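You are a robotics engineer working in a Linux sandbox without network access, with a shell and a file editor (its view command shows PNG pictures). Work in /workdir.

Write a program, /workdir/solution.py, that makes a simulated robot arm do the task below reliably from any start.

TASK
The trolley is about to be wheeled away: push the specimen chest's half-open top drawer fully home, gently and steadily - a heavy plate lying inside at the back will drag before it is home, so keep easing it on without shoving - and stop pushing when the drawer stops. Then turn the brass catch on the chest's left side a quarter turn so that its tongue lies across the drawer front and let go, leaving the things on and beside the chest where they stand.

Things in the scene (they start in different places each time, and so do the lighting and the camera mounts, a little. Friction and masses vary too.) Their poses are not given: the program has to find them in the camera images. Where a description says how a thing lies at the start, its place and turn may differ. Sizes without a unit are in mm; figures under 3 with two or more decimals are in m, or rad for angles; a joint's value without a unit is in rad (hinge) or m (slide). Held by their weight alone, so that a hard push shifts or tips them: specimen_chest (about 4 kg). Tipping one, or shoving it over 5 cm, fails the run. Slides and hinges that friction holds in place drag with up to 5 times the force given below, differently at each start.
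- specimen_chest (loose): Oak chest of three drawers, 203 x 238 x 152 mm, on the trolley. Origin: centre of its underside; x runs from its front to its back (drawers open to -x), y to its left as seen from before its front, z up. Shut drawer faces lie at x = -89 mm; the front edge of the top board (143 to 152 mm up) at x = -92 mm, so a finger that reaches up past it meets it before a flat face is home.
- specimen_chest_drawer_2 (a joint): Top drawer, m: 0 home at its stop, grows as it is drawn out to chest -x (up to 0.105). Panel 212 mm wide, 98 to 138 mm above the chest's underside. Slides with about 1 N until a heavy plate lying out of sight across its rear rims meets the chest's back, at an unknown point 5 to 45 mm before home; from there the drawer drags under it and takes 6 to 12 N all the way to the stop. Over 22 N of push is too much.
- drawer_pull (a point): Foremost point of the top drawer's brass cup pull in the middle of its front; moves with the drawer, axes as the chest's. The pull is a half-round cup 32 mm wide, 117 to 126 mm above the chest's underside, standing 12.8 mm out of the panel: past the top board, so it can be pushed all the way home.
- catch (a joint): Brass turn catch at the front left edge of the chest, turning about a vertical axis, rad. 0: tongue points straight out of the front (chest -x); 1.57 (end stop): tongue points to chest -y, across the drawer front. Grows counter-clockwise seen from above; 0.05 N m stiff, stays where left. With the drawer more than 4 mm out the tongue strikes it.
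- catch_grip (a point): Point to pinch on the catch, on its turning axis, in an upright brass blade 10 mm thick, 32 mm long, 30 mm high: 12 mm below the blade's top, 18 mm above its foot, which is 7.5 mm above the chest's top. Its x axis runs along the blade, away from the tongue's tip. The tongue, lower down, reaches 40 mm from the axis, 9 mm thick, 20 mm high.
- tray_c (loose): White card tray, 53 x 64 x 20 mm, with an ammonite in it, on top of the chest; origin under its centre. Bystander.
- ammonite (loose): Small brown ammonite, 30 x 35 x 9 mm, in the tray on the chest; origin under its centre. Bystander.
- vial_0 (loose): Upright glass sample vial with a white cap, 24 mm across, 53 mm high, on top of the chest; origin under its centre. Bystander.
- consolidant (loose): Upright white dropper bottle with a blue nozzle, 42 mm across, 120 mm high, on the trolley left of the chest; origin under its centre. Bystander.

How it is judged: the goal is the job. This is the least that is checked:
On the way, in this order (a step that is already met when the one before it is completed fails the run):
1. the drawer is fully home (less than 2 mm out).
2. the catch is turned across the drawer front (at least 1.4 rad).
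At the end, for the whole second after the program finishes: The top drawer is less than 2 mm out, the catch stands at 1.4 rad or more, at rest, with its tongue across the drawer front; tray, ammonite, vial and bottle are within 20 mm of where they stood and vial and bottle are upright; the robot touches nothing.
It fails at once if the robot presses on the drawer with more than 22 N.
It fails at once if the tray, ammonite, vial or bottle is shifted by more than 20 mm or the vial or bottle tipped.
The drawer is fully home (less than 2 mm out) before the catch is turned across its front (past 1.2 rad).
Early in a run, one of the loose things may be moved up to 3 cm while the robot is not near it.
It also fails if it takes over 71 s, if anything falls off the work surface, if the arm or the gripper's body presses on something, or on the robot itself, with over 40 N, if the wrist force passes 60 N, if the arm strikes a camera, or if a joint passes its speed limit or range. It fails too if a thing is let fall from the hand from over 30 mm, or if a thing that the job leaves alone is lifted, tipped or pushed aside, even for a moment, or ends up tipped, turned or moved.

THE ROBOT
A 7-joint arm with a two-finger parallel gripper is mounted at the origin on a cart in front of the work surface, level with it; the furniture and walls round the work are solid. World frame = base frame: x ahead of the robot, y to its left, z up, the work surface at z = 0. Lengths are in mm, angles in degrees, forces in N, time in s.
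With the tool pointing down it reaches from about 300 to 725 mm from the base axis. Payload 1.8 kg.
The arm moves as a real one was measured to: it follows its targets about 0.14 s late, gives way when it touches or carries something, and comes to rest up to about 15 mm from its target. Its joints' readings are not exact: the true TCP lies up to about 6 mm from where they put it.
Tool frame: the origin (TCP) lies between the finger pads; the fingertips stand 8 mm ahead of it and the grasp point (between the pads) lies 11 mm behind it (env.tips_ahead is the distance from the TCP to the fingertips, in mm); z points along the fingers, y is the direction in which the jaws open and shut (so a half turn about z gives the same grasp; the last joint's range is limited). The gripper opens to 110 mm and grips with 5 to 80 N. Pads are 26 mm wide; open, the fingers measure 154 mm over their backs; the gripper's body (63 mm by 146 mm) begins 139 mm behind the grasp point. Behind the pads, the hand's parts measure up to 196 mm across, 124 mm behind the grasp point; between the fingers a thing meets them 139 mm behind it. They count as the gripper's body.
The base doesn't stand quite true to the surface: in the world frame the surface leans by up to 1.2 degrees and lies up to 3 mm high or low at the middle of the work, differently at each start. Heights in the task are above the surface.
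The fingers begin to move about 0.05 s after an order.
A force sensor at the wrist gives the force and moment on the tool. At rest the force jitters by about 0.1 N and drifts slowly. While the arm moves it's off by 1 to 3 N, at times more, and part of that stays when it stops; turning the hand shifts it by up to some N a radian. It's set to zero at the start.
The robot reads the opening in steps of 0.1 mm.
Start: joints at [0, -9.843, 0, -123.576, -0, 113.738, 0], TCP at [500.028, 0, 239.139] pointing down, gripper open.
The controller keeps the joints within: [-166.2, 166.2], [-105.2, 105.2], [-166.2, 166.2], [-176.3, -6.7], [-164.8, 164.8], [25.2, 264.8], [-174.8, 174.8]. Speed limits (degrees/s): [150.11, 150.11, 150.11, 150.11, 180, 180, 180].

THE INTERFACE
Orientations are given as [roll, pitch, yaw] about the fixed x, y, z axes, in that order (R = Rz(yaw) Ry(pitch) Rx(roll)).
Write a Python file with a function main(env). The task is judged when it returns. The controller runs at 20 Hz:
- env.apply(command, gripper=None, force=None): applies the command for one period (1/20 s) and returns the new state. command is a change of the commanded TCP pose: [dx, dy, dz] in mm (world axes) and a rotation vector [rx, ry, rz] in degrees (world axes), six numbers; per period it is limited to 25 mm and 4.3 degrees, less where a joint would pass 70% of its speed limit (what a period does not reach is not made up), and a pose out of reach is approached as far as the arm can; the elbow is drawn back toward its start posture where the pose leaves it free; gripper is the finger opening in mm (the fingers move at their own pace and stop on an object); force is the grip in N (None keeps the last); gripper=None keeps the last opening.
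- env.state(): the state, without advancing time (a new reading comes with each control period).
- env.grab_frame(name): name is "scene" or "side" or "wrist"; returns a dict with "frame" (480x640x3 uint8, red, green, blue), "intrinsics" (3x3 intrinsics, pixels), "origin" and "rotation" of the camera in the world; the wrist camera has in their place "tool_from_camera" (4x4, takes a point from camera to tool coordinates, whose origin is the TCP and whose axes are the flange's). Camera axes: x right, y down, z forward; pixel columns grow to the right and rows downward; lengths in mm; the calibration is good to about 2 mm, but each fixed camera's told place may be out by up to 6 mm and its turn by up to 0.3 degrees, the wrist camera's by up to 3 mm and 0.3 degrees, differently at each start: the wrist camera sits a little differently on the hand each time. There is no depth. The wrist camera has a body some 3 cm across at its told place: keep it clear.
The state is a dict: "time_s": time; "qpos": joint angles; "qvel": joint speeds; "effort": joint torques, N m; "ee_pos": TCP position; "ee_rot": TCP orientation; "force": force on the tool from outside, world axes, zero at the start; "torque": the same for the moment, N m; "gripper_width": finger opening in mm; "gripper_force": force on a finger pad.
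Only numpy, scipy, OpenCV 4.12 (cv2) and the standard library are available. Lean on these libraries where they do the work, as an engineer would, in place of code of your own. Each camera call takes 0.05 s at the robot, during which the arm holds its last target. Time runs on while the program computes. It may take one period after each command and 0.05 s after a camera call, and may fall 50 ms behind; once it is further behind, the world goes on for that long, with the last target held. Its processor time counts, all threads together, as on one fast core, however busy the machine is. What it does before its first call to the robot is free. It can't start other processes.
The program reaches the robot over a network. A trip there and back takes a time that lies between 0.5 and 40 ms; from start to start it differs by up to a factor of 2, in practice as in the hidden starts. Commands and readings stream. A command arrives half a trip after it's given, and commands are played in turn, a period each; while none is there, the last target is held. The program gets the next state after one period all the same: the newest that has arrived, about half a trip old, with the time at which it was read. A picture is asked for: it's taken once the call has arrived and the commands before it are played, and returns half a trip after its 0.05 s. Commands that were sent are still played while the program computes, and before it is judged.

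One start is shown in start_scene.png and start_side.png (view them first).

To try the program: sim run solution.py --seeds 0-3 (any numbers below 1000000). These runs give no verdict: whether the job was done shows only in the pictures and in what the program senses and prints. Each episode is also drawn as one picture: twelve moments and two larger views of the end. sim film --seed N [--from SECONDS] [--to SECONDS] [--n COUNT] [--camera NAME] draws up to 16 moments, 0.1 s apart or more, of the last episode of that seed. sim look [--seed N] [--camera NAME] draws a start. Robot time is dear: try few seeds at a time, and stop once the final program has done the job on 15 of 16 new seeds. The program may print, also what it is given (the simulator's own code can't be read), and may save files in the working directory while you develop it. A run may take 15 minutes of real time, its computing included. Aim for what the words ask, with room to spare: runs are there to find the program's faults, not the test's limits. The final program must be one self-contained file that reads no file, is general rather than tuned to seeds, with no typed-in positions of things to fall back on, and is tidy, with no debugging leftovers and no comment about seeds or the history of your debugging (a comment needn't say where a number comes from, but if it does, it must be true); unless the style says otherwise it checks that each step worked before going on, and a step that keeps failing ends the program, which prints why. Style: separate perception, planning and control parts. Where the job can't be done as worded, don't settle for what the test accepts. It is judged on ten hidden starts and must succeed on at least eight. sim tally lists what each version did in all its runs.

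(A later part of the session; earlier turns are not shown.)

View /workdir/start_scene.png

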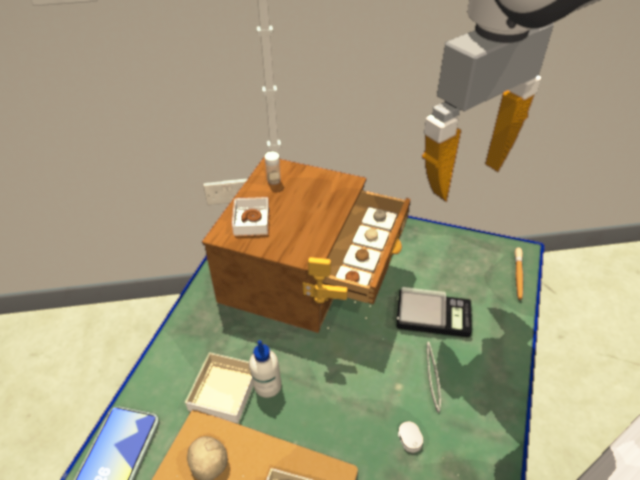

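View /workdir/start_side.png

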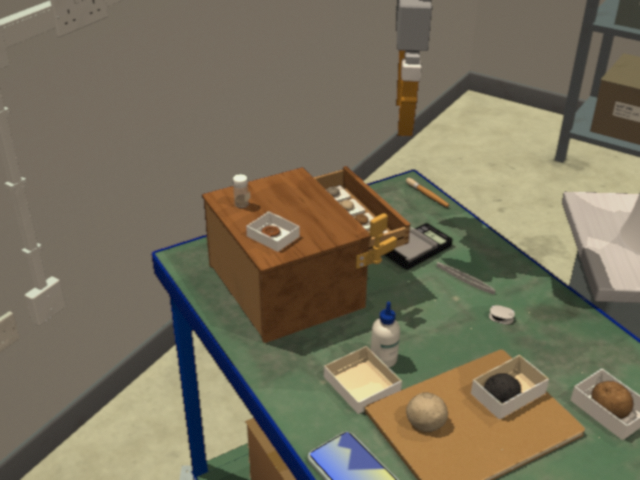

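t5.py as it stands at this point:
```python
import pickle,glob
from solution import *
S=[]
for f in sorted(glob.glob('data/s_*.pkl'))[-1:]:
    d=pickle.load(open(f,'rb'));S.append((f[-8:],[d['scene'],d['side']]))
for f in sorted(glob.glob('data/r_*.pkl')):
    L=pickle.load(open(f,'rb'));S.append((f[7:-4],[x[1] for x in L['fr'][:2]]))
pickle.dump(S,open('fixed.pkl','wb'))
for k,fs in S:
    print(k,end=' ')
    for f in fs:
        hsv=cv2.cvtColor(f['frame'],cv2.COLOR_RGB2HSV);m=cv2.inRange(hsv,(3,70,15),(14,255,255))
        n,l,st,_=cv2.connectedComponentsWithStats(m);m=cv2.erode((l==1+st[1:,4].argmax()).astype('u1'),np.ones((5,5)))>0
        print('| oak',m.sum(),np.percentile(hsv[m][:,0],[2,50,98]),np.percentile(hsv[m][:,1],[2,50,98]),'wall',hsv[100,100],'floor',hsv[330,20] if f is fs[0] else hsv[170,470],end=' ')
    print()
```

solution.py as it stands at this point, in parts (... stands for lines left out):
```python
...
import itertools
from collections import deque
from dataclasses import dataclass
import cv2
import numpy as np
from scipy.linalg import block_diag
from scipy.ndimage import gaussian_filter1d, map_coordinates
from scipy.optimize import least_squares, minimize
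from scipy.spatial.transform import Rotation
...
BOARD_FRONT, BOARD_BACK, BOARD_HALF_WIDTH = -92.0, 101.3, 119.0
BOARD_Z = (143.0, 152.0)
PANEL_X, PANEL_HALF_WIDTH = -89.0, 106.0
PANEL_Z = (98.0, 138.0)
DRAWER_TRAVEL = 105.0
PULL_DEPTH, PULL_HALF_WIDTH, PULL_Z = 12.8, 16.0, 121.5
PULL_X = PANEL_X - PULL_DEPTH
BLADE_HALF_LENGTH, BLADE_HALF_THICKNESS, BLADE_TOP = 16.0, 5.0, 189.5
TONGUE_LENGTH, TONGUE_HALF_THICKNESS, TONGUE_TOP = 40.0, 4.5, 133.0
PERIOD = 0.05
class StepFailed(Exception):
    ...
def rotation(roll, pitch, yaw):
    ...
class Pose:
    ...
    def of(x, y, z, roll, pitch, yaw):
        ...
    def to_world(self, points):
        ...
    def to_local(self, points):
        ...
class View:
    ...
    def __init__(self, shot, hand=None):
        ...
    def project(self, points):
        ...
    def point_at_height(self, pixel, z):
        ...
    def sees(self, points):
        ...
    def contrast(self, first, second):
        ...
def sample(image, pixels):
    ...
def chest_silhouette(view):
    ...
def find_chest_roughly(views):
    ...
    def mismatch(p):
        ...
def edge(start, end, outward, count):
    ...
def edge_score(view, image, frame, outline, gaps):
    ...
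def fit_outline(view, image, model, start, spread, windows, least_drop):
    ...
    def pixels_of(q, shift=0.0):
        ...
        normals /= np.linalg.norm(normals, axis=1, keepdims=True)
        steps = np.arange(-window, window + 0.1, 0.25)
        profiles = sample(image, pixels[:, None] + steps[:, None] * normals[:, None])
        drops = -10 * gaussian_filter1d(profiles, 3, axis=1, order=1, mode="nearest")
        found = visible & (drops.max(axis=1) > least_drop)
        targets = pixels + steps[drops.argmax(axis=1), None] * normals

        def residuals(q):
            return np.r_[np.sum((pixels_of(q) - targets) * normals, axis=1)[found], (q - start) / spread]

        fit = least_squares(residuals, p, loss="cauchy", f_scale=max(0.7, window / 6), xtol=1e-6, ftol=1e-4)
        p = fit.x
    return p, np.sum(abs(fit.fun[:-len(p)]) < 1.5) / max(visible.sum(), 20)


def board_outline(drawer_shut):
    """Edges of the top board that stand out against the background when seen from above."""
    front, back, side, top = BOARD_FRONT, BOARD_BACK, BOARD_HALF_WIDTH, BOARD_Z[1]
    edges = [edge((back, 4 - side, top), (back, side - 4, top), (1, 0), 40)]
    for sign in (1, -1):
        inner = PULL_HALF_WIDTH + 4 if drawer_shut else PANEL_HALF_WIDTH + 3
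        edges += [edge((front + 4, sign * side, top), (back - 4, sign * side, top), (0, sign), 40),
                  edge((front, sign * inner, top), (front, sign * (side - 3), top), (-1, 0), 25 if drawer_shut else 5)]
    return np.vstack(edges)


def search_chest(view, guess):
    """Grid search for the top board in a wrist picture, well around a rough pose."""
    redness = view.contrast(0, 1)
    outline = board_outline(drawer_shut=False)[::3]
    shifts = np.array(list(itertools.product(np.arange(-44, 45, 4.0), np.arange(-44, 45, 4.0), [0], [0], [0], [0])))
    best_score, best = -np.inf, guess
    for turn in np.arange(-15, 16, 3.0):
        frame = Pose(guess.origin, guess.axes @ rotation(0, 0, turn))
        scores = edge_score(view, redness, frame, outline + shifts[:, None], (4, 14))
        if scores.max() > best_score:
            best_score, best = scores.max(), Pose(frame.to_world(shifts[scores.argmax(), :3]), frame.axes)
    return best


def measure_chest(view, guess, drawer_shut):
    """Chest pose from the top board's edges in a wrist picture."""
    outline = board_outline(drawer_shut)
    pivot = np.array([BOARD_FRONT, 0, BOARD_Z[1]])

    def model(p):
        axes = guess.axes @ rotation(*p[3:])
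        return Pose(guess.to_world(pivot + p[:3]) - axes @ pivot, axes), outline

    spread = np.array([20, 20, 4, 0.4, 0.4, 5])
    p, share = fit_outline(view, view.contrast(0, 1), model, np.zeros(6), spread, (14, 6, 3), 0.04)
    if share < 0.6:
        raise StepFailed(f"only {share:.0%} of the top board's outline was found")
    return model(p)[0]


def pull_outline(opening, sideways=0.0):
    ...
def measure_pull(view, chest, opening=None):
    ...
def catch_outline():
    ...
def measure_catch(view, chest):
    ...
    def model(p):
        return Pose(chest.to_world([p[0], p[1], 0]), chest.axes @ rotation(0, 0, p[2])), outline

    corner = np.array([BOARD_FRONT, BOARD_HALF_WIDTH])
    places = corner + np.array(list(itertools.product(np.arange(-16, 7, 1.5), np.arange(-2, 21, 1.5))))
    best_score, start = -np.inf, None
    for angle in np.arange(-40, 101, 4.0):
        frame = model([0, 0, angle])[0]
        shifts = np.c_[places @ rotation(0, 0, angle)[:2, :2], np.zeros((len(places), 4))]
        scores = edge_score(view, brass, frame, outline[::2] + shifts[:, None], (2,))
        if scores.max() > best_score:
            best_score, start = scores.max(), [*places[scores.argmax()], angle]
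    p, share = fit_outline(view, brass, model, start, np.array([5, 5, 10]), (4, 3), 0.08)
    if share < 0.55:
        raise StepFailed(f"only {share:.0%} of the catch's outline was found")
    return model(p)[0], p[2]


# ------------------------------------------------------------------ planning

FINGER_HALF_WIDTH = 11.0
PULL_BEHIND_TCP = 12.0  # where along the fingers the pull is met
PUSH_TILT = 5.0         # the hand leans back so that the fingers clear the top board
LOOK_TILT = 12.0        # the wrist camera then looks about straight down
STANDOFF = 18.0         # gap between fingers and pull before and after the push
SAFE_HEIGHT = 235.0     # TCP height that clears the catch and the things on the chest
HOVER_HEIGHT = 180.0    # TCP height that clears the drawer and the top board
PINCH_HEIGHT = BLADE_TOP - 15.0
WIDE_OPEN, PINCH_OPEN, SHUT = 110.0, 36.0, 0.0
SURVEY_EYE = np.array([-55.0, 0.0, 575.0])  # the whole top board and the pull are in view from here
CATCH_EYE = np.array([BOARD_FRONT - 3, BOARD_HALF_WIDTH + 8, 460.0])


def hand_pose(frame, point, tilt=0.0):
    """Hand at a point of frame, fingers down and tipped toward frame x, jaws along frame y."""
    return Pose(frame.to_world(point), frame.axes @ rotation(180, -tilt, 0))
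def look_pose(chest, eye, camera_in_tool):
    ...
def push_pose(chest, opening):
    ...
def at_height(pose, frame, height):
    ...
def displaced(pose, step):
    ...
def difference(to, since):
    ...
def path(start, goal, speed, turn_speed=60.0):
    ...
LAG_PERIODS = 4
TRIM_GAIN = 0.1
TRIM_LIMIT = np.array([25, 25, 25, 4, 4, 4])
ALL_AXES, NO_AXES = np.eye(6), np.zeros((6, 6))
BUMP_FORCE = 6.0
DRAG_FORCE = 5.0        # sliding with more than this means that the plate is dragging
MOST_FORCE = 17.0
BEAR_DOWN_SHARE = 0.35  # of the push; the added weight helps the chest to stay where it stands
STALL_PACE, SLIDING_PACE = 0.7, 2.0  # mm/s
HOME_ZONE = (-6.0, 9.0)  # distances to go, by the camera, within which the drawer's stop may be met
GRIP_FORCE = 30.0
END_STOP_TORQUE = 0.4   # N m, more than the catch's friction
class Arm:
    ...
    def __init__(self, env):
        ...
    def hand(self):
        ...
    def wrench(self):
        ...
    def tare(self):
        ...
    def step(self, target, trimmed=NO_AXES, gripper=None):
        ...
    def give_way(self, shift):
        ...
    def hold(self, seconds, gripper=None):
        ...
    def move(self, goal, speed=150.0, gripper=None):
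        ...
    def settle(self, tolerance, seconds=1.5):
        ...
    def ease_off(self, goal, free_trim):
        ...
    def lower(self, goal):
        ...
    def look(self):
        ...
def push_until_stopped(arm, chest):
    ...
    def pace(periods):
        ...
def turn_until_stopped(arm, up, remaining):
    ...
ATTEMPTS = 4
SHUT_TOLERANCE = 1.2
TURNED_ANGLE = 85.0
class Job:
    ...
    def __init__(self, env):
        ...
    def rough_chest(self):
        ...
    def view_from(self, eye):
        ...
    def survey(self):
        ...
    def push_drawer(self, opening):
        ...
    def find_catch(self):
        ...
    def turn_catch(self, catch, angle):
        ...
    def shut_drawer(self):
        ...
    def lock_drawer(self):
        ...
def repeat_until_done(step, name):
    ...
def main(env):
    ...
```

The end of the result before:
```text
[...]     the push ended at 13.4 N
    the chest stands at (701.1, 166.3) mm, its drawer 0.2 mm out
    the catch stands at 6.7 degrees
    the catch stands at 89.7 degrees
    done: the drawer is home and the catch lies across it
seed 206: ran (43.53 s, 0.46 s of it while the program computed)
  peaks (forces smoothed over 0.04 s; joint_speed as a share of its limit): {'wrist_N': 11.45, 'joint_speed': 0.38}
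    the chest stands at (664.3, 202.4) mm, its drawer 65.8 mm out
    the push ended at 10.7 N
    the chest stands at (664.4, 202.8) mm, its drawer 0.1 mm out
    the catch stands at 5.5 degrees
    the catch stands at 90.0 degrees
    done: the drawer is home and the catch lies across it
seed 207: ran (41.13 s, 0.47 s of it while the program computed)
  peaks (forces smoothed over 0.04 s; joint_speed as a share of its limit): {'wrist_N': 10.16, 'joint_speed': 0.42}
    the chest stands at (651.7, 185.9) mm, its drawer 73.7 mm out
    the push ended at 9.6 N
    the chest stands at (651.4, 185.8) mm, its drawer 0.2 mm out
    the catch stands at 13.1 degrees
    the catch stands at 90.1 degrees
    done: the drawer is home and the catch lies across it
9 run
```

```bash
cd /workdir; sim film --seed 205 --from 0 --to 12 --n 16 --camera side; sim film --seed 205 --from 0 --to 12 --n 16 --camera wrist
```

```text
picture: /workdir/pics/part_1_205.png
picture: /workdir/pics/part_2_205.png
```

View /workdir/pics/part_1_205.png

View /workdir/pics/part_2_205.png

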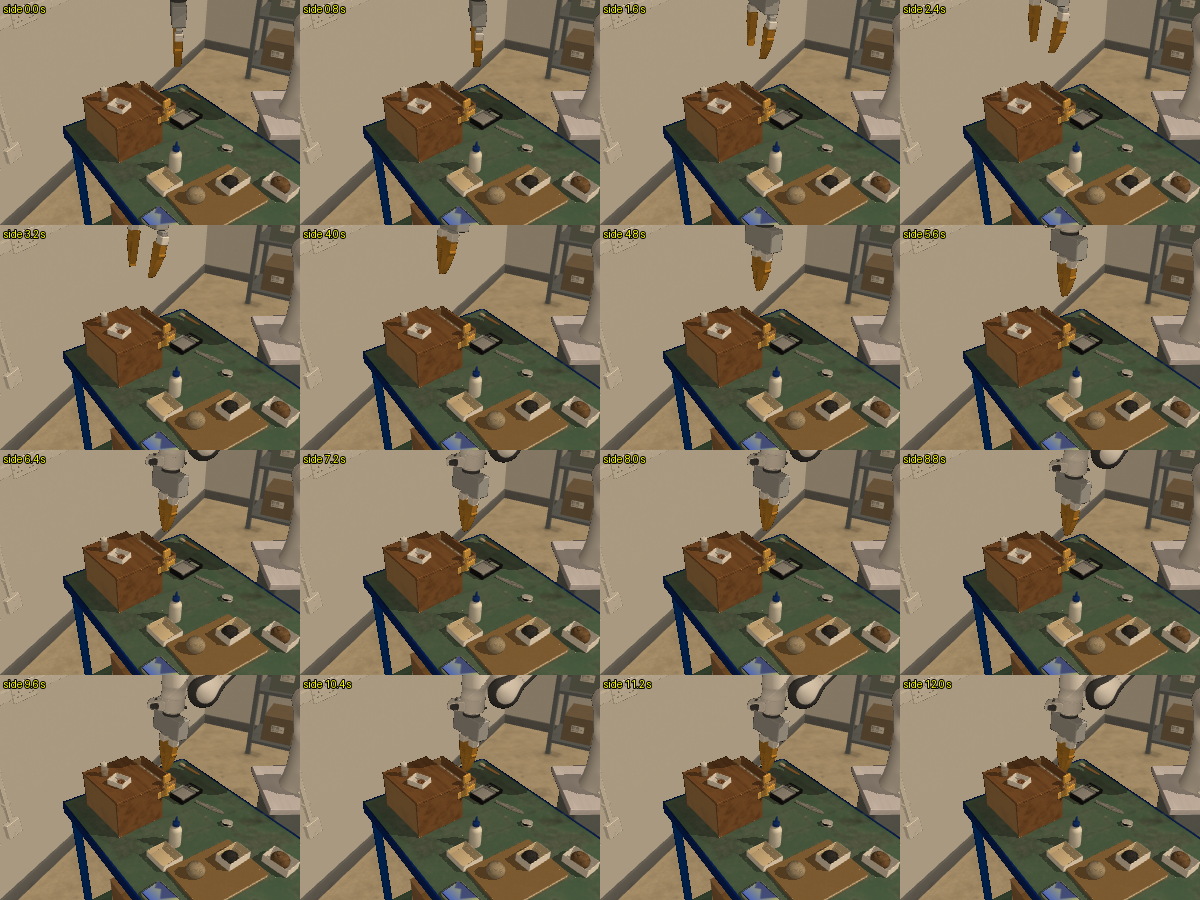

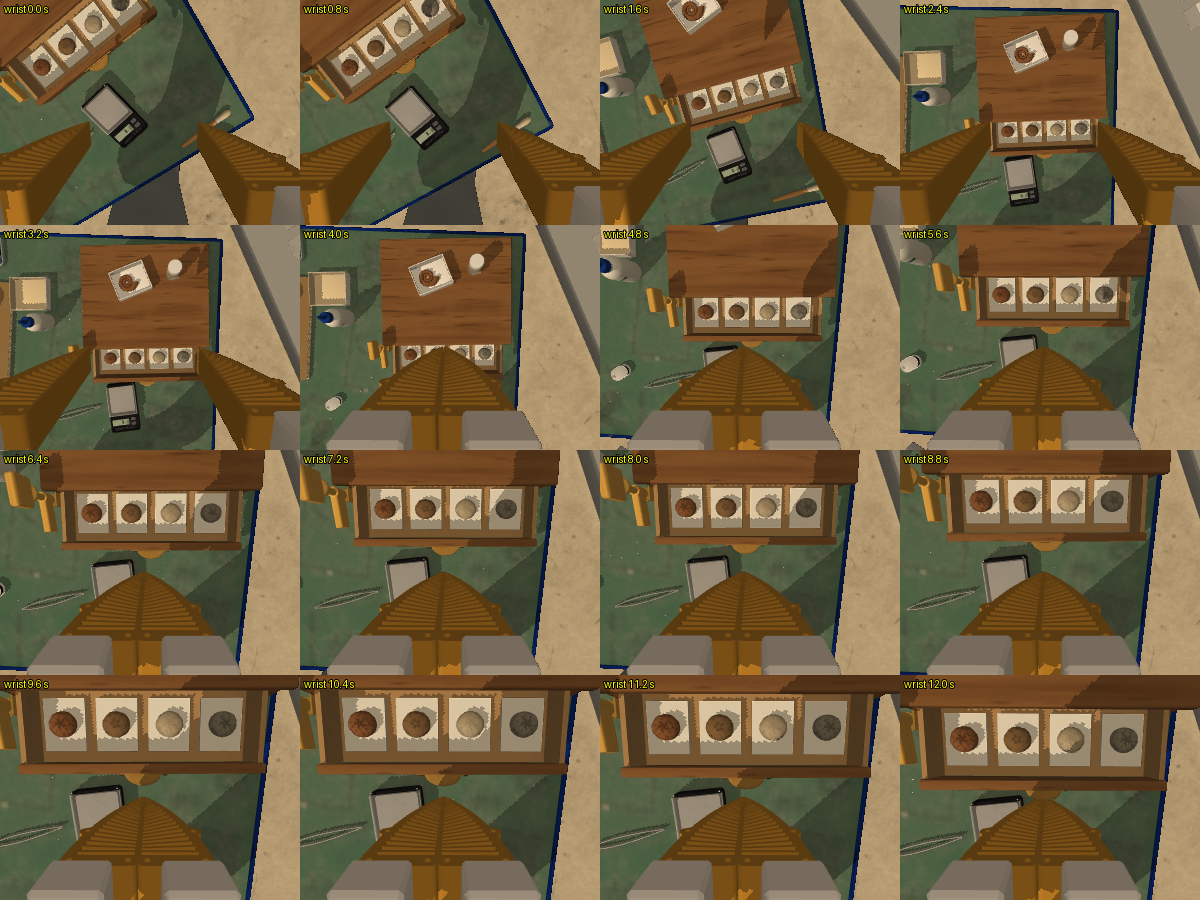

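```bash
cd /workdir; cat solution.py wrap.txt > dev.py; sim run dev.py --seeds 205 | tee out.txt | head -3; python3 - <<'E'
import pickle
from solution import *
np.set_printoptions(precision=1,suppress=True)
k=[l.split()[1] for l in open('out.txt') if ' log ' in l][0];L=pickle.load(open('data/r_%s.pkl'%k,'rb'))
c=find_chest_roughly([View(f) for n,f,s in L['fr'][:2]]);I=[]
for n,f,s in L['fr'][3:]:
    v=View(f,Pose.of(*s['ee_pos'],*s['ee_rot']));I.append(f['frame'][...,::-1])
    if v.camera.origin[2]>520:
        g=search_chest(v,c);c=measure_chest(v,g,False);print('  search',g.origin,'fit',c.origin)
    print(round(s['time_s'],1),c.to_local(v.camera.origin),s['qpos'])
I+=[I[0]*0]*9
cv2.imwrite('m.png',np.vstack([np.hstack(I[i:i+3]) for i in (0,3,6)]))
E
```

View /workdir/m.png

```text
seed 205: ran (32.17 s, 0.8 s of it while the program computed)
  peaks (forces smoothed over 0.04 s; joint_speed as a share of its limit): {'wrist_N': 14.27, 'joint_speed': 0.17}
  printed:
  search [701.2 163.5   0. ] fit [700.7 166.1   0.6]
3.5 [-58.2  -6.9 573.6] [  5.5   2.3   1.8 -97.    5.7 109.8 -29.6]
7.9 [-140.3   -4.6  400. ] [   4.7   -3.7   -1.2 -127.     3.4  127.7  -35.3]
  search [702.9 162.8   0.6] fit [706.3 174.1  29.1]
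25.2 [-17.   43.5 548.2] [  7.7   2.    0.1 -97.4   6.  110.2 -30.9]
  search [698.9 163.9  27.6] fit [700.3 152.4  45.9]
27.1 [-37.1  -4.9 555.5] [  4.   -0.4  -2.6 -98.6  14.3 109.2 -37.1]
  search [680.4 153.1  45. ] fit [696.2 150.2  47.3]
28.9 [-50.3   0.5 572.3] [   3.5   -4.2   -2.6 -100.9   12.7  109.   -37.1]
  search [679.5 153.2  46.8] fit [695.7 149.1  48.1]
29.8 [-51.5  -1.7 573.6] [   3.2   -4.5   -2.6 -101.1   12.7  109.   -37.1]
  search [679.  152.1  47.5] fit [695.3 149.1  48. ]
30.7 [-52.2  -0.5 574.5] [   3.2   -4.8   -2.6 -101.4   12.7  109.   -37.1]
```

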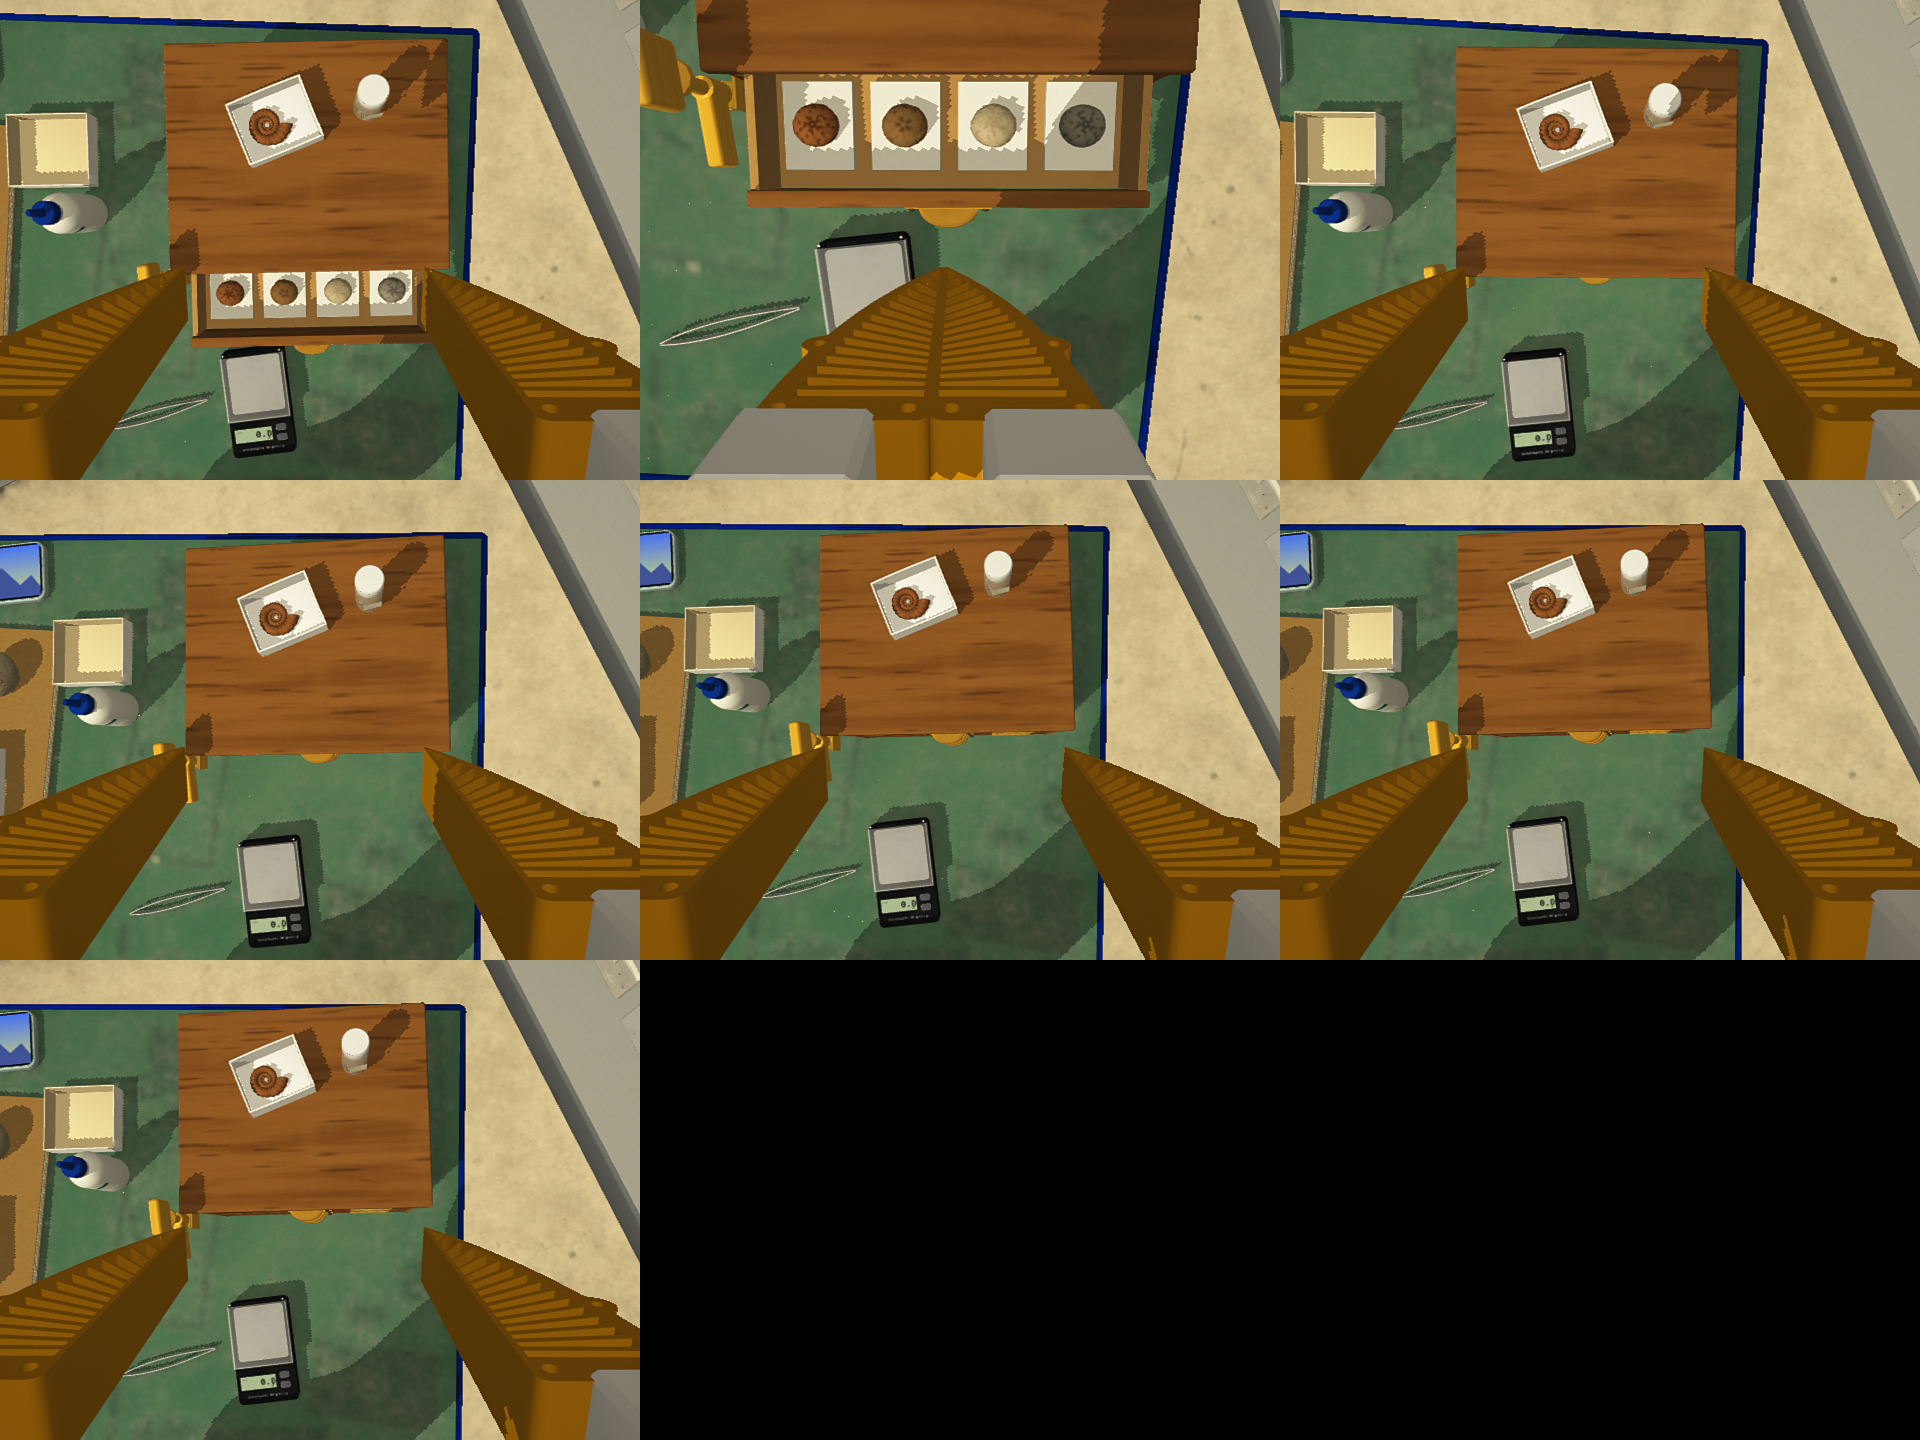

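```bash
cd /workdir; cat out.txt | sed -n 4,12p; python3 - <<'E'
s=open('solution.py').read()
def rep(a,b):
    global s
    assert a in s,a
    s=s.replace(a,b)
a=s.index("        def residuals(q):");b=s.index("def board_outline")
s=s[:a]+'''        scale = max(0.7, window / 6)

        def misses(q):
            return np.sum((pixels_of(q) - targets) * normals, axis=1)[found]

        def residuals(q):
            # A Cauchy loss on the edges only: stray edges fade out, the pull to start does not.
            miss = misses(q)
            return np.r_[scale * np.sign(miss) * np.sqrt(np.log1p((miss / scale) ** 2)), (q - start) / spread]

        p = least_squares(residuals, p, xtol=1e-6, ftol=1e-4).x
    return p, np.sum(abs(misses(p)) < 1.5) / max(visible.sum(), 20)


def oakness(view):
    """Redness, cut off at neutral so that edges between green and blue things do not count."""
    return np.maximum(view.contrast(0, 1), 0)


'''+s[b:]
rep("normals\n\n        scale","normals\n        scale")
rep('''    """Grid search for the top board in a wrist picture, well around a rough pose."""
    redness = view.contrast(0, 1)
''','''    """Grid search for the top board of a level chest in a wrist picture, well around a rough pose."""
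    oak = oakness(view)
    yaw = np.degrees(np.arctan2(guess.axes[1, 0], guess.axes[0, 0]))
''')
rep("frame = Pose(guess.origin, guess.axes @ rotation(0, 0, turn))","frame = Pose.of(*guess.origin[:2], 0, 0, 0, yaw + turn)")
rep("edge_score(view, redness,","edge_score(view, oak,")
rep("fit_outline(view, view.contrast(0, 1), model,","fit_outline(view, oakness(view), model,")
rep("[20, 20, 4, 0.4, 0.4, 5]","[20, 20, 4, 0.6, 0.6, 5]")
rep('''    return model(p)[0]


def pull_outline''','''    if abs(p[2]) > 15 or max(abs(p[3:5])) > 3:
        raise StepFailed("the outline found is not that of a chest standing on the trolley")
    return model(p)[0]


def pull_outline''')
rep("LOOK_TILT = 12.0","LOOK_TILT = 10.0");rep("0.0, 575.0]","0.0, 590.0]")
open('solution.py','w').write(s)
E
cat > t7.py <<'E'
import pickle,glob
from solution import *
np.set_printoptions(precision=1,suppress=True,linewidth=200)
rng=np.random.default_rng(0)
for fn in sorted(glob.glob('data/r_*.pkl')):
    if '120_551' in fn: continue
    L=pickle.load(open(fn,'rb'));c=find_chest_roughly([View(f) for n,f,s in L['fr'][:2]]);print(fn[7:-4],end=' ')
    for n,f,s in L['fr'][3:]:
        if n!='wrist': continue
        v=View(f,Pose.of(*s['ee_pos'],*s['ee_rot']))
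        try:
          if v.camera.origin[2]>520:
            c=measure_chest(v,search_chest(v,c),False);e=[]
            for i in range(8):
                a=rng.uniform(0,6.3);g=displaced(c,np.r_[30*np.cos(a),30*np.sin(a),0,0,0,rng.uniform(-8,8)]);m=measure_chest(v,search_chest(v,g),False);e.append(np.linalg.norm(m.to_world([-92,0,152])-c.to_world([-92,0,152])))
            print(c.origin,Rotation.from_matrix(c.axes).as_euler('xyz',degrees=True)[:2],'d=%.1f var %.1f'%(measure_pull(v,c)[0],max(e)),end=' | ')
          elif v.camera.origin[2]>440:
            c=measure_chest(v,c,True);k,a=measure_catch(v,c);print('a=%.1f'%a,end=' | ')
        except StepFailed as x: print('FAIL',x,end=' | ')
    print()
E
python3 t7.py; python3 t6.py | cut -c1-12,40-200
```

```text
    the chest stands at (700.7, 166.1) mm, its drawer 69.8 mm out
    the push ended at 13.4 N
    shutting the drawer: only 0% of the pull's outline was found
    shutting the drawer: only 0% of the pull's outline was found
    shutting the drawer: only 0% of the pull's outline was found
    giving up: shutting the drawer keeps failing: only 0% of the pull's outline was found
    log 110_578
110_567 [683.2 175.5  -2.3] [-0.5 -0.7] d=65.4 var 0.0 | [682.4 175.2  -2.5] [-0.4 -0.4] d=0.4 var 0.1 | a=7.0 | a=90.6 | 
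110_578 [700.8 166.1  -0.1] [-0.2 -0.2] d=70.0 var 0.0 | [700.6 166.3   0.2] [-0.1 -0.3] d=0.2 var 0.1 | [700.4 165.4   0. ] [-0.3 -0.1] d=0.4 var 0.2 | [701.2 165.5   0.3] [-0.4 -0.6] d=2.0 var 0.0 | [701.1 165.7   0.2] [-0.3 -0.6] d=2.3 var 0.0 | [701.1 165.7   0.2] [-0.3 -0.6] d=2.6 var 0.0 | 
111_581 [654.  213.6  -2.3] [-0.1  0.2] d=88.6 var 0.1 | [654.1 213.4  -2.3] [-0.1  0.2] d=0.4 var 0.1 | a=5.9 | a=90.1 | 
113_549 [676.2 235.1  -2.9] [ 0.1 -0.2] d=87.8 var 0.0 | [676.7 235.   -3.1] [-0.1 -0.3] d=0.3 var 0.1 | a=0.6 | a=90.4 | 
127_574 [697.4 153.3  -4.6] [ 0.5 -0.1] d=79.9 var 0.1 | [697.  153.3  -4.4] [ 0.6 -0. ] d=0.1 var 0.1 | a=2.8 | a=90.3 | 
127_597 [633.5 177.1  -2.1] [-0.4  0.4] d=72.9 var 0.1 | [633.4 177.   -2. ] [-0.3  0.5] d=0.4 var 0.1 | a=10.1 | a=89.8 | 
141_585 [675.4 166.6  -2. ] [-0.   0.4] d=87.8 var 0.1 | [675.2 166.7  -2. ] [0.  0.6] d=0.5 var 0.0 | a=11.9 | a=89.8 | 
149_579 [671.4 125.   -3.2] [0.1 0.8] d=84.3 var 0.1 | [671.5 124.8  -3. ] [0.1 0.7] d=0.3 var 0.1 | a=7.9 | a=89.6 | 
149_585 [663.  152.3   1.2] [0.2 0.5] d=81.3 var 0.1 | [663.3 152.    1. ] [0.2 0.4] d=0.4 var 0.1 | a=1.2 | a=89.6 | 
99_554 [667.7 175.3  -0.6] [ 0.1 -0.6] d=73.8 var 0.1 | [667.4 175.   -0.7] [ 0.1 -0.4] d=0.3 var 0.1 | a=7.3 | a=90.5 | 
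4475.pkl [65] fail 0 off 0 [0.2 0.1] 
110_567 [683 fail 0 off 0 [0.9 0.2] wrist [65.4 65.2  0.4  7.  90.6] [0.1 0.  0.2 0.1 0.2] []
111_581 [656 fail 0 off 0 [1.8 0.3] wrist [88.6 88.5  0.4  5.9 90.1] [0.1 0.1 0.1 0.  0.1] []
113_549 [678 fail 0 off 0 [1.3 0.3] wrist [87.8 88.   0.3  0.6 90.4] [0.2 0.1 0.1 0.1 0.3] []
120_551 [674 fail 0 off 0 [0.5 0.1] 
127_574 [694 fail 0 off 0 [1.7 0.6] wrist [79.9 80.   0.1  2.8 90.3] [0.1 0.1 0.  0.1 0.1] []
127_597 [630 fail 0 off 0 [0.7 0.3] wrist [72.9 73.4  0.4 10.1 89.8] [0.2 0.1 0.1 0.2 0.1] []
141_585 [673 fail 0 off 0 [0.6 0.2] wrist [87.8 87.7  0.5 11.9 89.8] [0.1 0.1 0.2 0.1 0.2] []
149_579 [670 fail 0 off 0 [0.5 0.4] wrist [84.3 84.4  0.3  7.9 89.6] [0.2 0.1 0.1 0.1 0.4] []
149_585 [665 fail 0 off 0 [0.4 0.1] wrist [81.3 81.   0.4  1.2 89.6] [0.2 0.1 0.2 0.3 0.2] []
99_554 [666.fail 0 off 0 [0.3 0.1] wrist [73.8 73.5  0.3  7.3 90.5] [0.2 0.1 0.1 0.1 0.1] []
```

```bash
cd /workdir; sim run solution.py --seeds 205,300-307 | grep -v "printed\|drawn\|turn ended"
```

```text
seed 205: ran (44.0 s, 0.48 s of it while the program computed)
  peaks (forces smoothed over 0.04 s; joint_speed as a share of its limit): {'wrist_N': 14.4, 'joint_speed': 0.38}
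    the chest stands at (701.3, 166.1) mm, its drawer 69.8 mm out
    the push ended at 13.5 N
    the chest stands at (701.0, 166.0) mm, its drawer 0.2 mm out
    the catch stands at 6.7 degrees
    the catch stands at 90.1 degrees
    done: the drawer is home and the catch lies across it
seed 300: ran (42.16 s, 0.43 s of it while the program computed)
  peaks (forces smoothed over 0.04 s; joint_speed as a share of its limit): {'wrist_N': 12.31, 'joint_speed': 0.39}
    the chest stands at (685.6, 136.4) mm, its drawer 85.2 mm out
    the push ended at 11.7 N
    the chest stands at (685.2, 136.7) mm, its drawer 0.0 mm out
    the catch stands at 5.4 degrees
    the catch stands at 90.1 degrees
    done: the drawer is home and the catch lies across it
seed 301: ran (44.51 s, 0.43 s of it while the program computed)
  peaks (forces smoothed over 0.04 s; joint_speed as a share of its limit): {'wrist_N': 12.0, 'joint_speed': 0.37}
    the chest stands at (645.1, 227.3) mm, its drawer 65.5 mm out
    the push ended at 11.2 N
    the chest stands at (645.0, 227.2) mm, its drawer 0.2 mm out
    the catch stands at 11.0 degrees
    the catch stands at 89.9 degrees
    done: the drawer is home and the catch lies across it
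seed 302: ran (41.34 s, 0.47 s of it while the program computed)
  peaks (forces smoothed over 0.04 s; joint_speed as a share of its limit): {'wrist_N': 10.62, 'joint_speed': 0.41}
    the chest stands at (656.0, 200.4) mm, its drawer 76.7 mm out
    the push ended at 10.0 N
    the chest stands at (656.1, 200.4) mm, its drawer 0.2 mm out
    the catch stands at 10.7 degrees
    the catch stands at 90.3 degrees
    done: the drawer is home and the catch lies across it
seed 303: ran (43.44 s, 0.47 s of it while the program computed)
  peaks (forces smoothed over 0.04 s; joint_speed as a share of its limit): {'wrist_N': 13.14, 'joint_speed': 0.39}
    the chest stands at (681.2, 162.5) mm, its drawer 65.2 mm out
    the push ended at 12.3 N
    the chest stands at (681.2, 163.0) mm, its drawer 0.2 mm out
    the catch stands at 2.2 degrees
    the catch stands at 89.5 degrees
    done: the drawer is home and the catch lies across it
seed 304: ran (41.82 s, 0.44 s of it while the program computed)
  peaks (forces smoothed over 0.04 s; joint_speed as a share of its limit): {'wrist_N': 11.5, 'joint_speed': 0.37}
    the chest stands at (644.3, 153.9) mm, its drawer 68.6 mm out
    the push ended at 10.7 N
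    the chest stands at (644.2, 153.9) mm, its drawer 0.3 mm out
    the catch stands at 2.4 degrees
    the catch stands at 89.6 degrees
    done: the drawer is home and the catch lies across it
seed 305: ran (44.53 s, 0.46 s of it while the program computed)
  peaks (forces smoothed over 0.04 s; joint_speed as a share of its limit): {'wrist_N': 13.49, 'joint_speed': 0.33}
    the chest stands at (646.9, 207.6) mm, its drawer 73.8 mm out
    the push ended at 12.3 N
    the chest stands at (646.8, 207.7) mm, its drawer 0.2 mm out
    the catch stands at 6.6 degrees
    the catch stands at 90.2 degrees
    done: the drawer is home and the catch lies across it
seed 306: ran (44.23 s, 0.5 s of it while the program computed)
  peaks (forces smoothed over 0.04 s; joint_speed as a share of its limit): {'wrist_N': 9.19, 'joint_speed': 0.29}
    the chest stands at (673.4, 193.6) mm, its drawer 70.0 mm out
    the push ended at 8.2 N
    the chest stands at (673.3, 193.6) mm, its drawer 0.1 mm out
    the catch stands at 10.9 degrees
    the catch stands at 90.3 degrees
    done: the drawer is home and the catch lies across it
seed 307: ran (43.99 s, 0.47 s of it while the program computed)
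  peaks (forces smoothed over 0.04 s; joint_speed as a share of its limit): {'wrist_N': 14.63, 'joint_speed': 0.38}
    the chest stands at (700.5, 109.6) mm, its drawer 73.8 mm out
    the push ended at 13.7 N
    the chest stands at (700.5, 109.7) mm, its drawer 0.4 mm out
    the catch stands at 2.0 degrees
    the catch stands at 89.9 degrees
    done: the drawer is home and the catch lies across it
9 run
```

```bash
cd /workdir; sim run solution.py --seeds 308-315 | grep -v "printed\|turn ended"; sim tally | tail -4; python3 -m pyflakes solution.py 2>/dev/null; grep -n -i "seed\|dbg" solution.py; awk 'length>120' solution.py
```

```text
seed 308: ran (41.45 s, 0.47 s of it while the program computed)
  peaks (forces smoothed over 0.04 s; joint_speed as a share of its limit): {'wrist_N': 14.37, 'joint_speed': 0.39}
    the chest stands at (669.4, 183.4) mm, its drawer 76.0 mm out
    the push ended at 13.6 N
    the chest stands at (668.9, 183.5) mm, its drawer -0.0 mm out
    the catch stands at 8.6 degrees
    the catch stands at 90.3 degrees
    done: the drawer is home and the catch lies across it
seed 309: ran (42.58 s, 0.46 s of it while the program computed)
  peaks (forces smoothed over 0.04 s; joint_speed as a share of its limit): {'wrist_N': 9.91, 'joint_speed': 0.41}
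    the chest stands at (687.5, 154.6) mm, its drawer 84.6 mm out
    the push ended at 9.6 N
    the chest stands at (687.4, 154.5) mm, its drawer 0.1 mm out
    the catch stands at 11.4 degrees
    the catch stands at 89.9 degrees
    done: the drawer is home and the catch lies across it
seed 310: ran (44.21 s, 0.44 s of it while the program computed)
  peaks (forces smoothed over 0.04 s; joint_speed as a share of its limit): {'wrist_N': 13.6, 'joint_speed': 0.37}
    the chest stands at (666.9, 189.1) mm, its drawer 73.3 mm out
    the push ended at 12.9 N
    the chest stands at (666.7, 189.0) mm, its drawer 0.2 mm out
    the catch stands at 4.7 degrees
    the catch stands at 89.6 degrees
    done: the drawer is home and the catch lies across it
seed 311: ran (44.11 s, 0.44 s of it while the program computed)
  peaks (forces smoothed over 0.04 s; joint_speed as a share of its limit): {'wrist_N': 12.59, 'joint_speed': 0.38}
    the chest stands at (681.0, 164.5) mm, its drawer 78.5 mm out
    the push ended at 11.7 N
    the chest stands at (680.6, 164.6) mm, its drawer -0.0 mm out
    the catch stands at 2.2 degrees
    the catch stands at 90.0 degrees
    done: the drawer is home and the catch lies across it
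seed 312: ran (43.88 s, 0.42 s of it while the program computed)
  peaks (forces smoothed over 0.04 s; joint_speed as a share of its limit): {'wrist_N': 12.52, 'joint_speed': 0.36}
    the chest stands at (622.0, 190.7) mm, its drawer 81.7 mm out
    the push ended at 11.8 N
    the chest stands at (621.9, 191.2) mm, its drawer 0.4 mm out
    the catch stands at 3.0 degrees
    the catch stands at 89.5 degrees
    done: the drawer is home and the catch lies across it
seed 313: ran (43.0 s, 0.43 s of it while the program computed)
  peaks (forces smoothed over 0.04 s; joint_speed as a share of its limit): {'wrist_N': 12.65, 'joint_speed': 0.43}
    the chest stands at (688.6, 152.3) mm, its drawer 89.5 mm out
    the push ended at 12.3 N
    the chest stands at (688.5, 152.5) mm, its drawer 0.2 mm out
    the catch stands at 6.8 degrees
    the catch stands at 90.3 degrees
    done: the drawer is home and the catch lies across it
seed 314: ran (42.73 s, 0.46 s of it while the program computed)
  peaks (forces smoothed over 0.04 s; joint_speed as a share of its limit): {'wrist_N': 12.29, 'joint_speed': 0.37}
    the chest stands at (651.8, 163.2) mm, its drawer 88.9 mm out
    the push ended at 11.4 N
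    the chest stands at (651.6, 163.1) mm, its drawer 0.1 mm out
    the catch stands at 11.1 degrees
    the catch stands at 89.8 degrees
    done: the drawer is home and the catch lies across it
seed 315: ran (42.05 s, 0.42 s of it while the program computed)
  peaks (forces smoothed over 0.04 s; joint_speed as a share of its limit): {'wrist_N': 12.99, 'joint_speed': 0.39}
    the chest stands at (665.7, 155.8) mm, its drawer 81.7 mm out
    the push ended at 12.1 N
    the chest stands at (665.4, 155.7) mm, its drawer 0.1 mm out
    the catch stands at 6.0 degrees
    the catch stands at 89.7 degrees
    done: the drawer is home and the catch lies across it
seed 308 drawn, picture: /workdir/pics/film_66_308.png
seed 309 drawn, picture: /workdir/pics/film_66_309.png
seed 310 drawn, picture: /workdir/pics/film_66_310.png
seed 311 drawn, picture: /workdir/pics/film_66_311.png
seed 312 drawn, picture: /workdir/pics/film_66_312.png
seed 313 drawn, picture: /workdir/pics/film_66_313.png
seed 314 drawn, picture: /workdir/pics/film_66_314.png
seed 315 drawn, picture: /workdir/pics/film_66_315.png
8 run
version 9, solution.py: 16 runs, on seeds 100-115; peak wrist force 14 N, highest fall 0 mm, largest shift of a thing to be left alone 56 mm
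version 10, solution.py: 9 runs, on seeds 113,200-207; peak wrist force 14 N, highest fall 0 mm, largest shift of a thing to be left alone 56 mm
version 11, dev.py: 1 runs, on seeds 205; peak wrist force 14 N, highest fall 0 mm, largest shift of a thing to be left alone 54 mm
version 12, solution.py as it stands: 17 runs, on seeds 205,300-315; peak wrist force 15 N, highest fall 0 mm, largest shift of a thing to be left alone 56 mm
```

View /workdir/pics/film_66_308.png

View /workdir/pics/film_66_312.png

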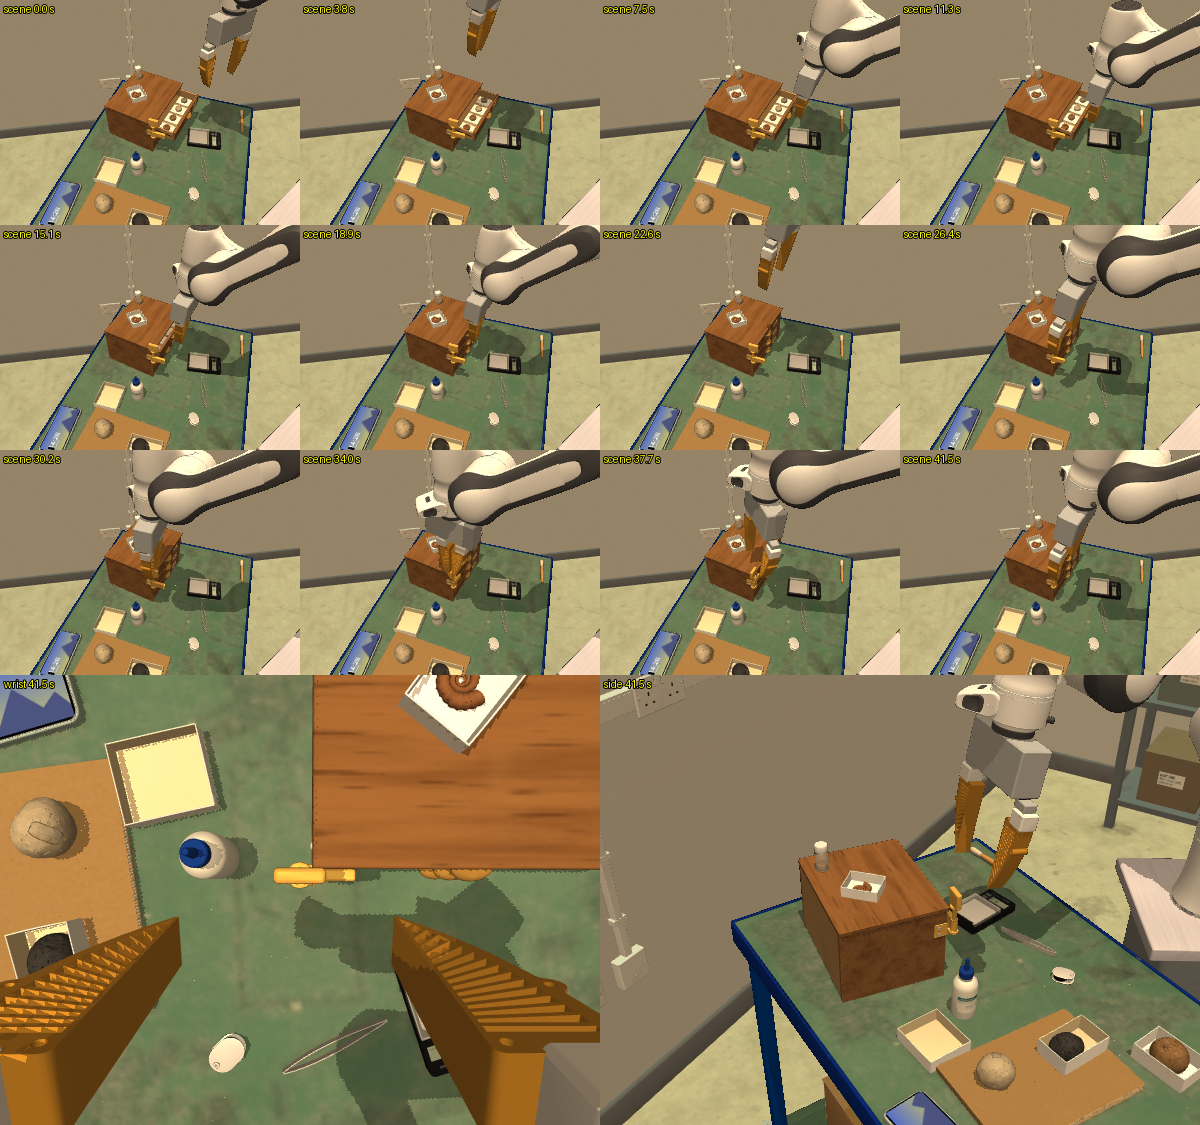

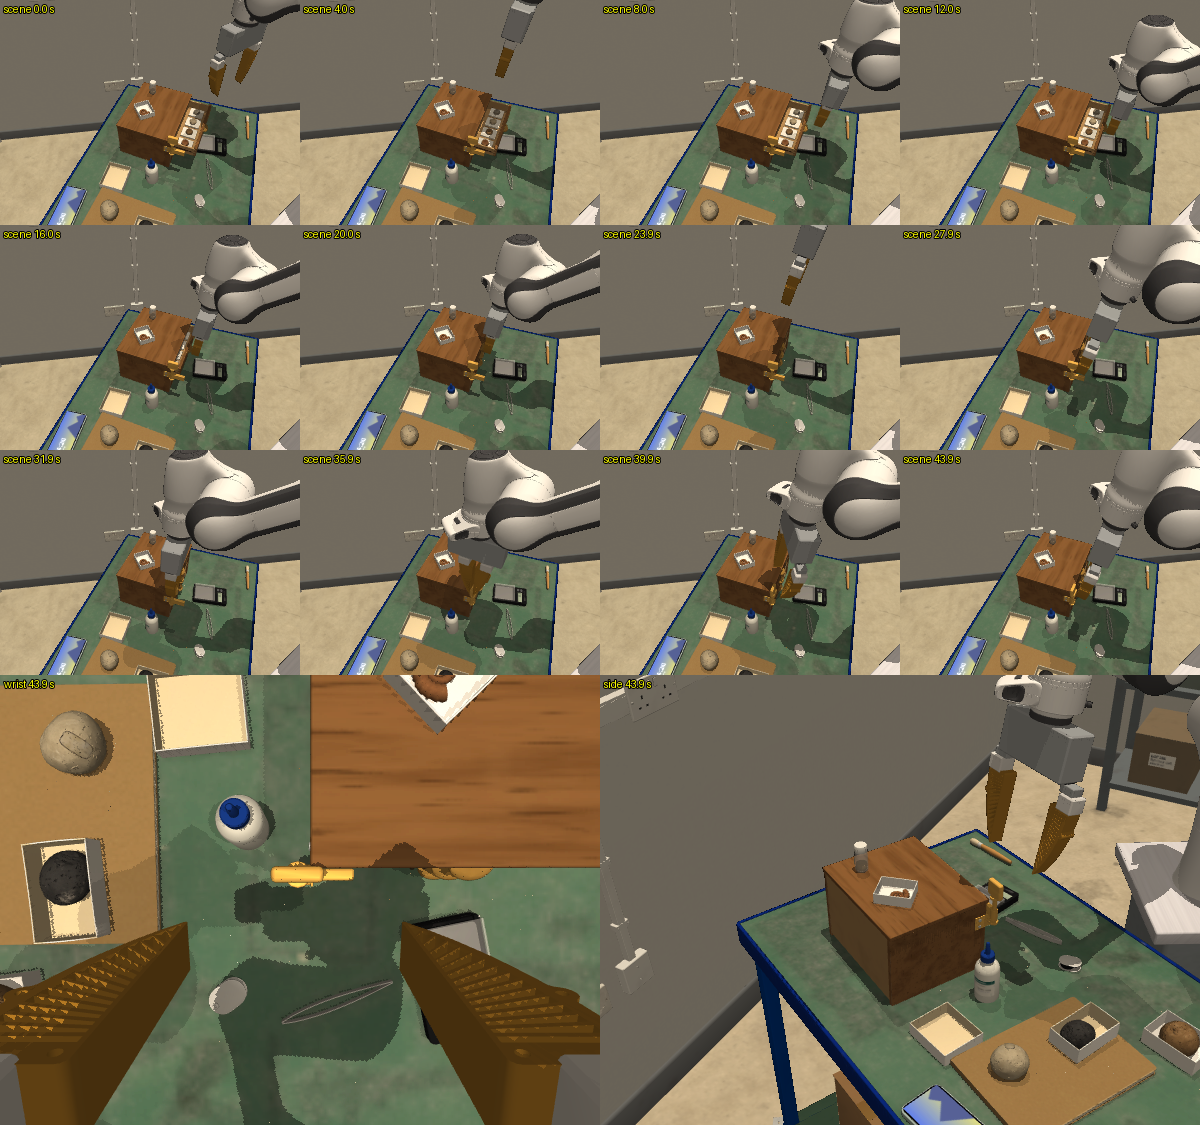

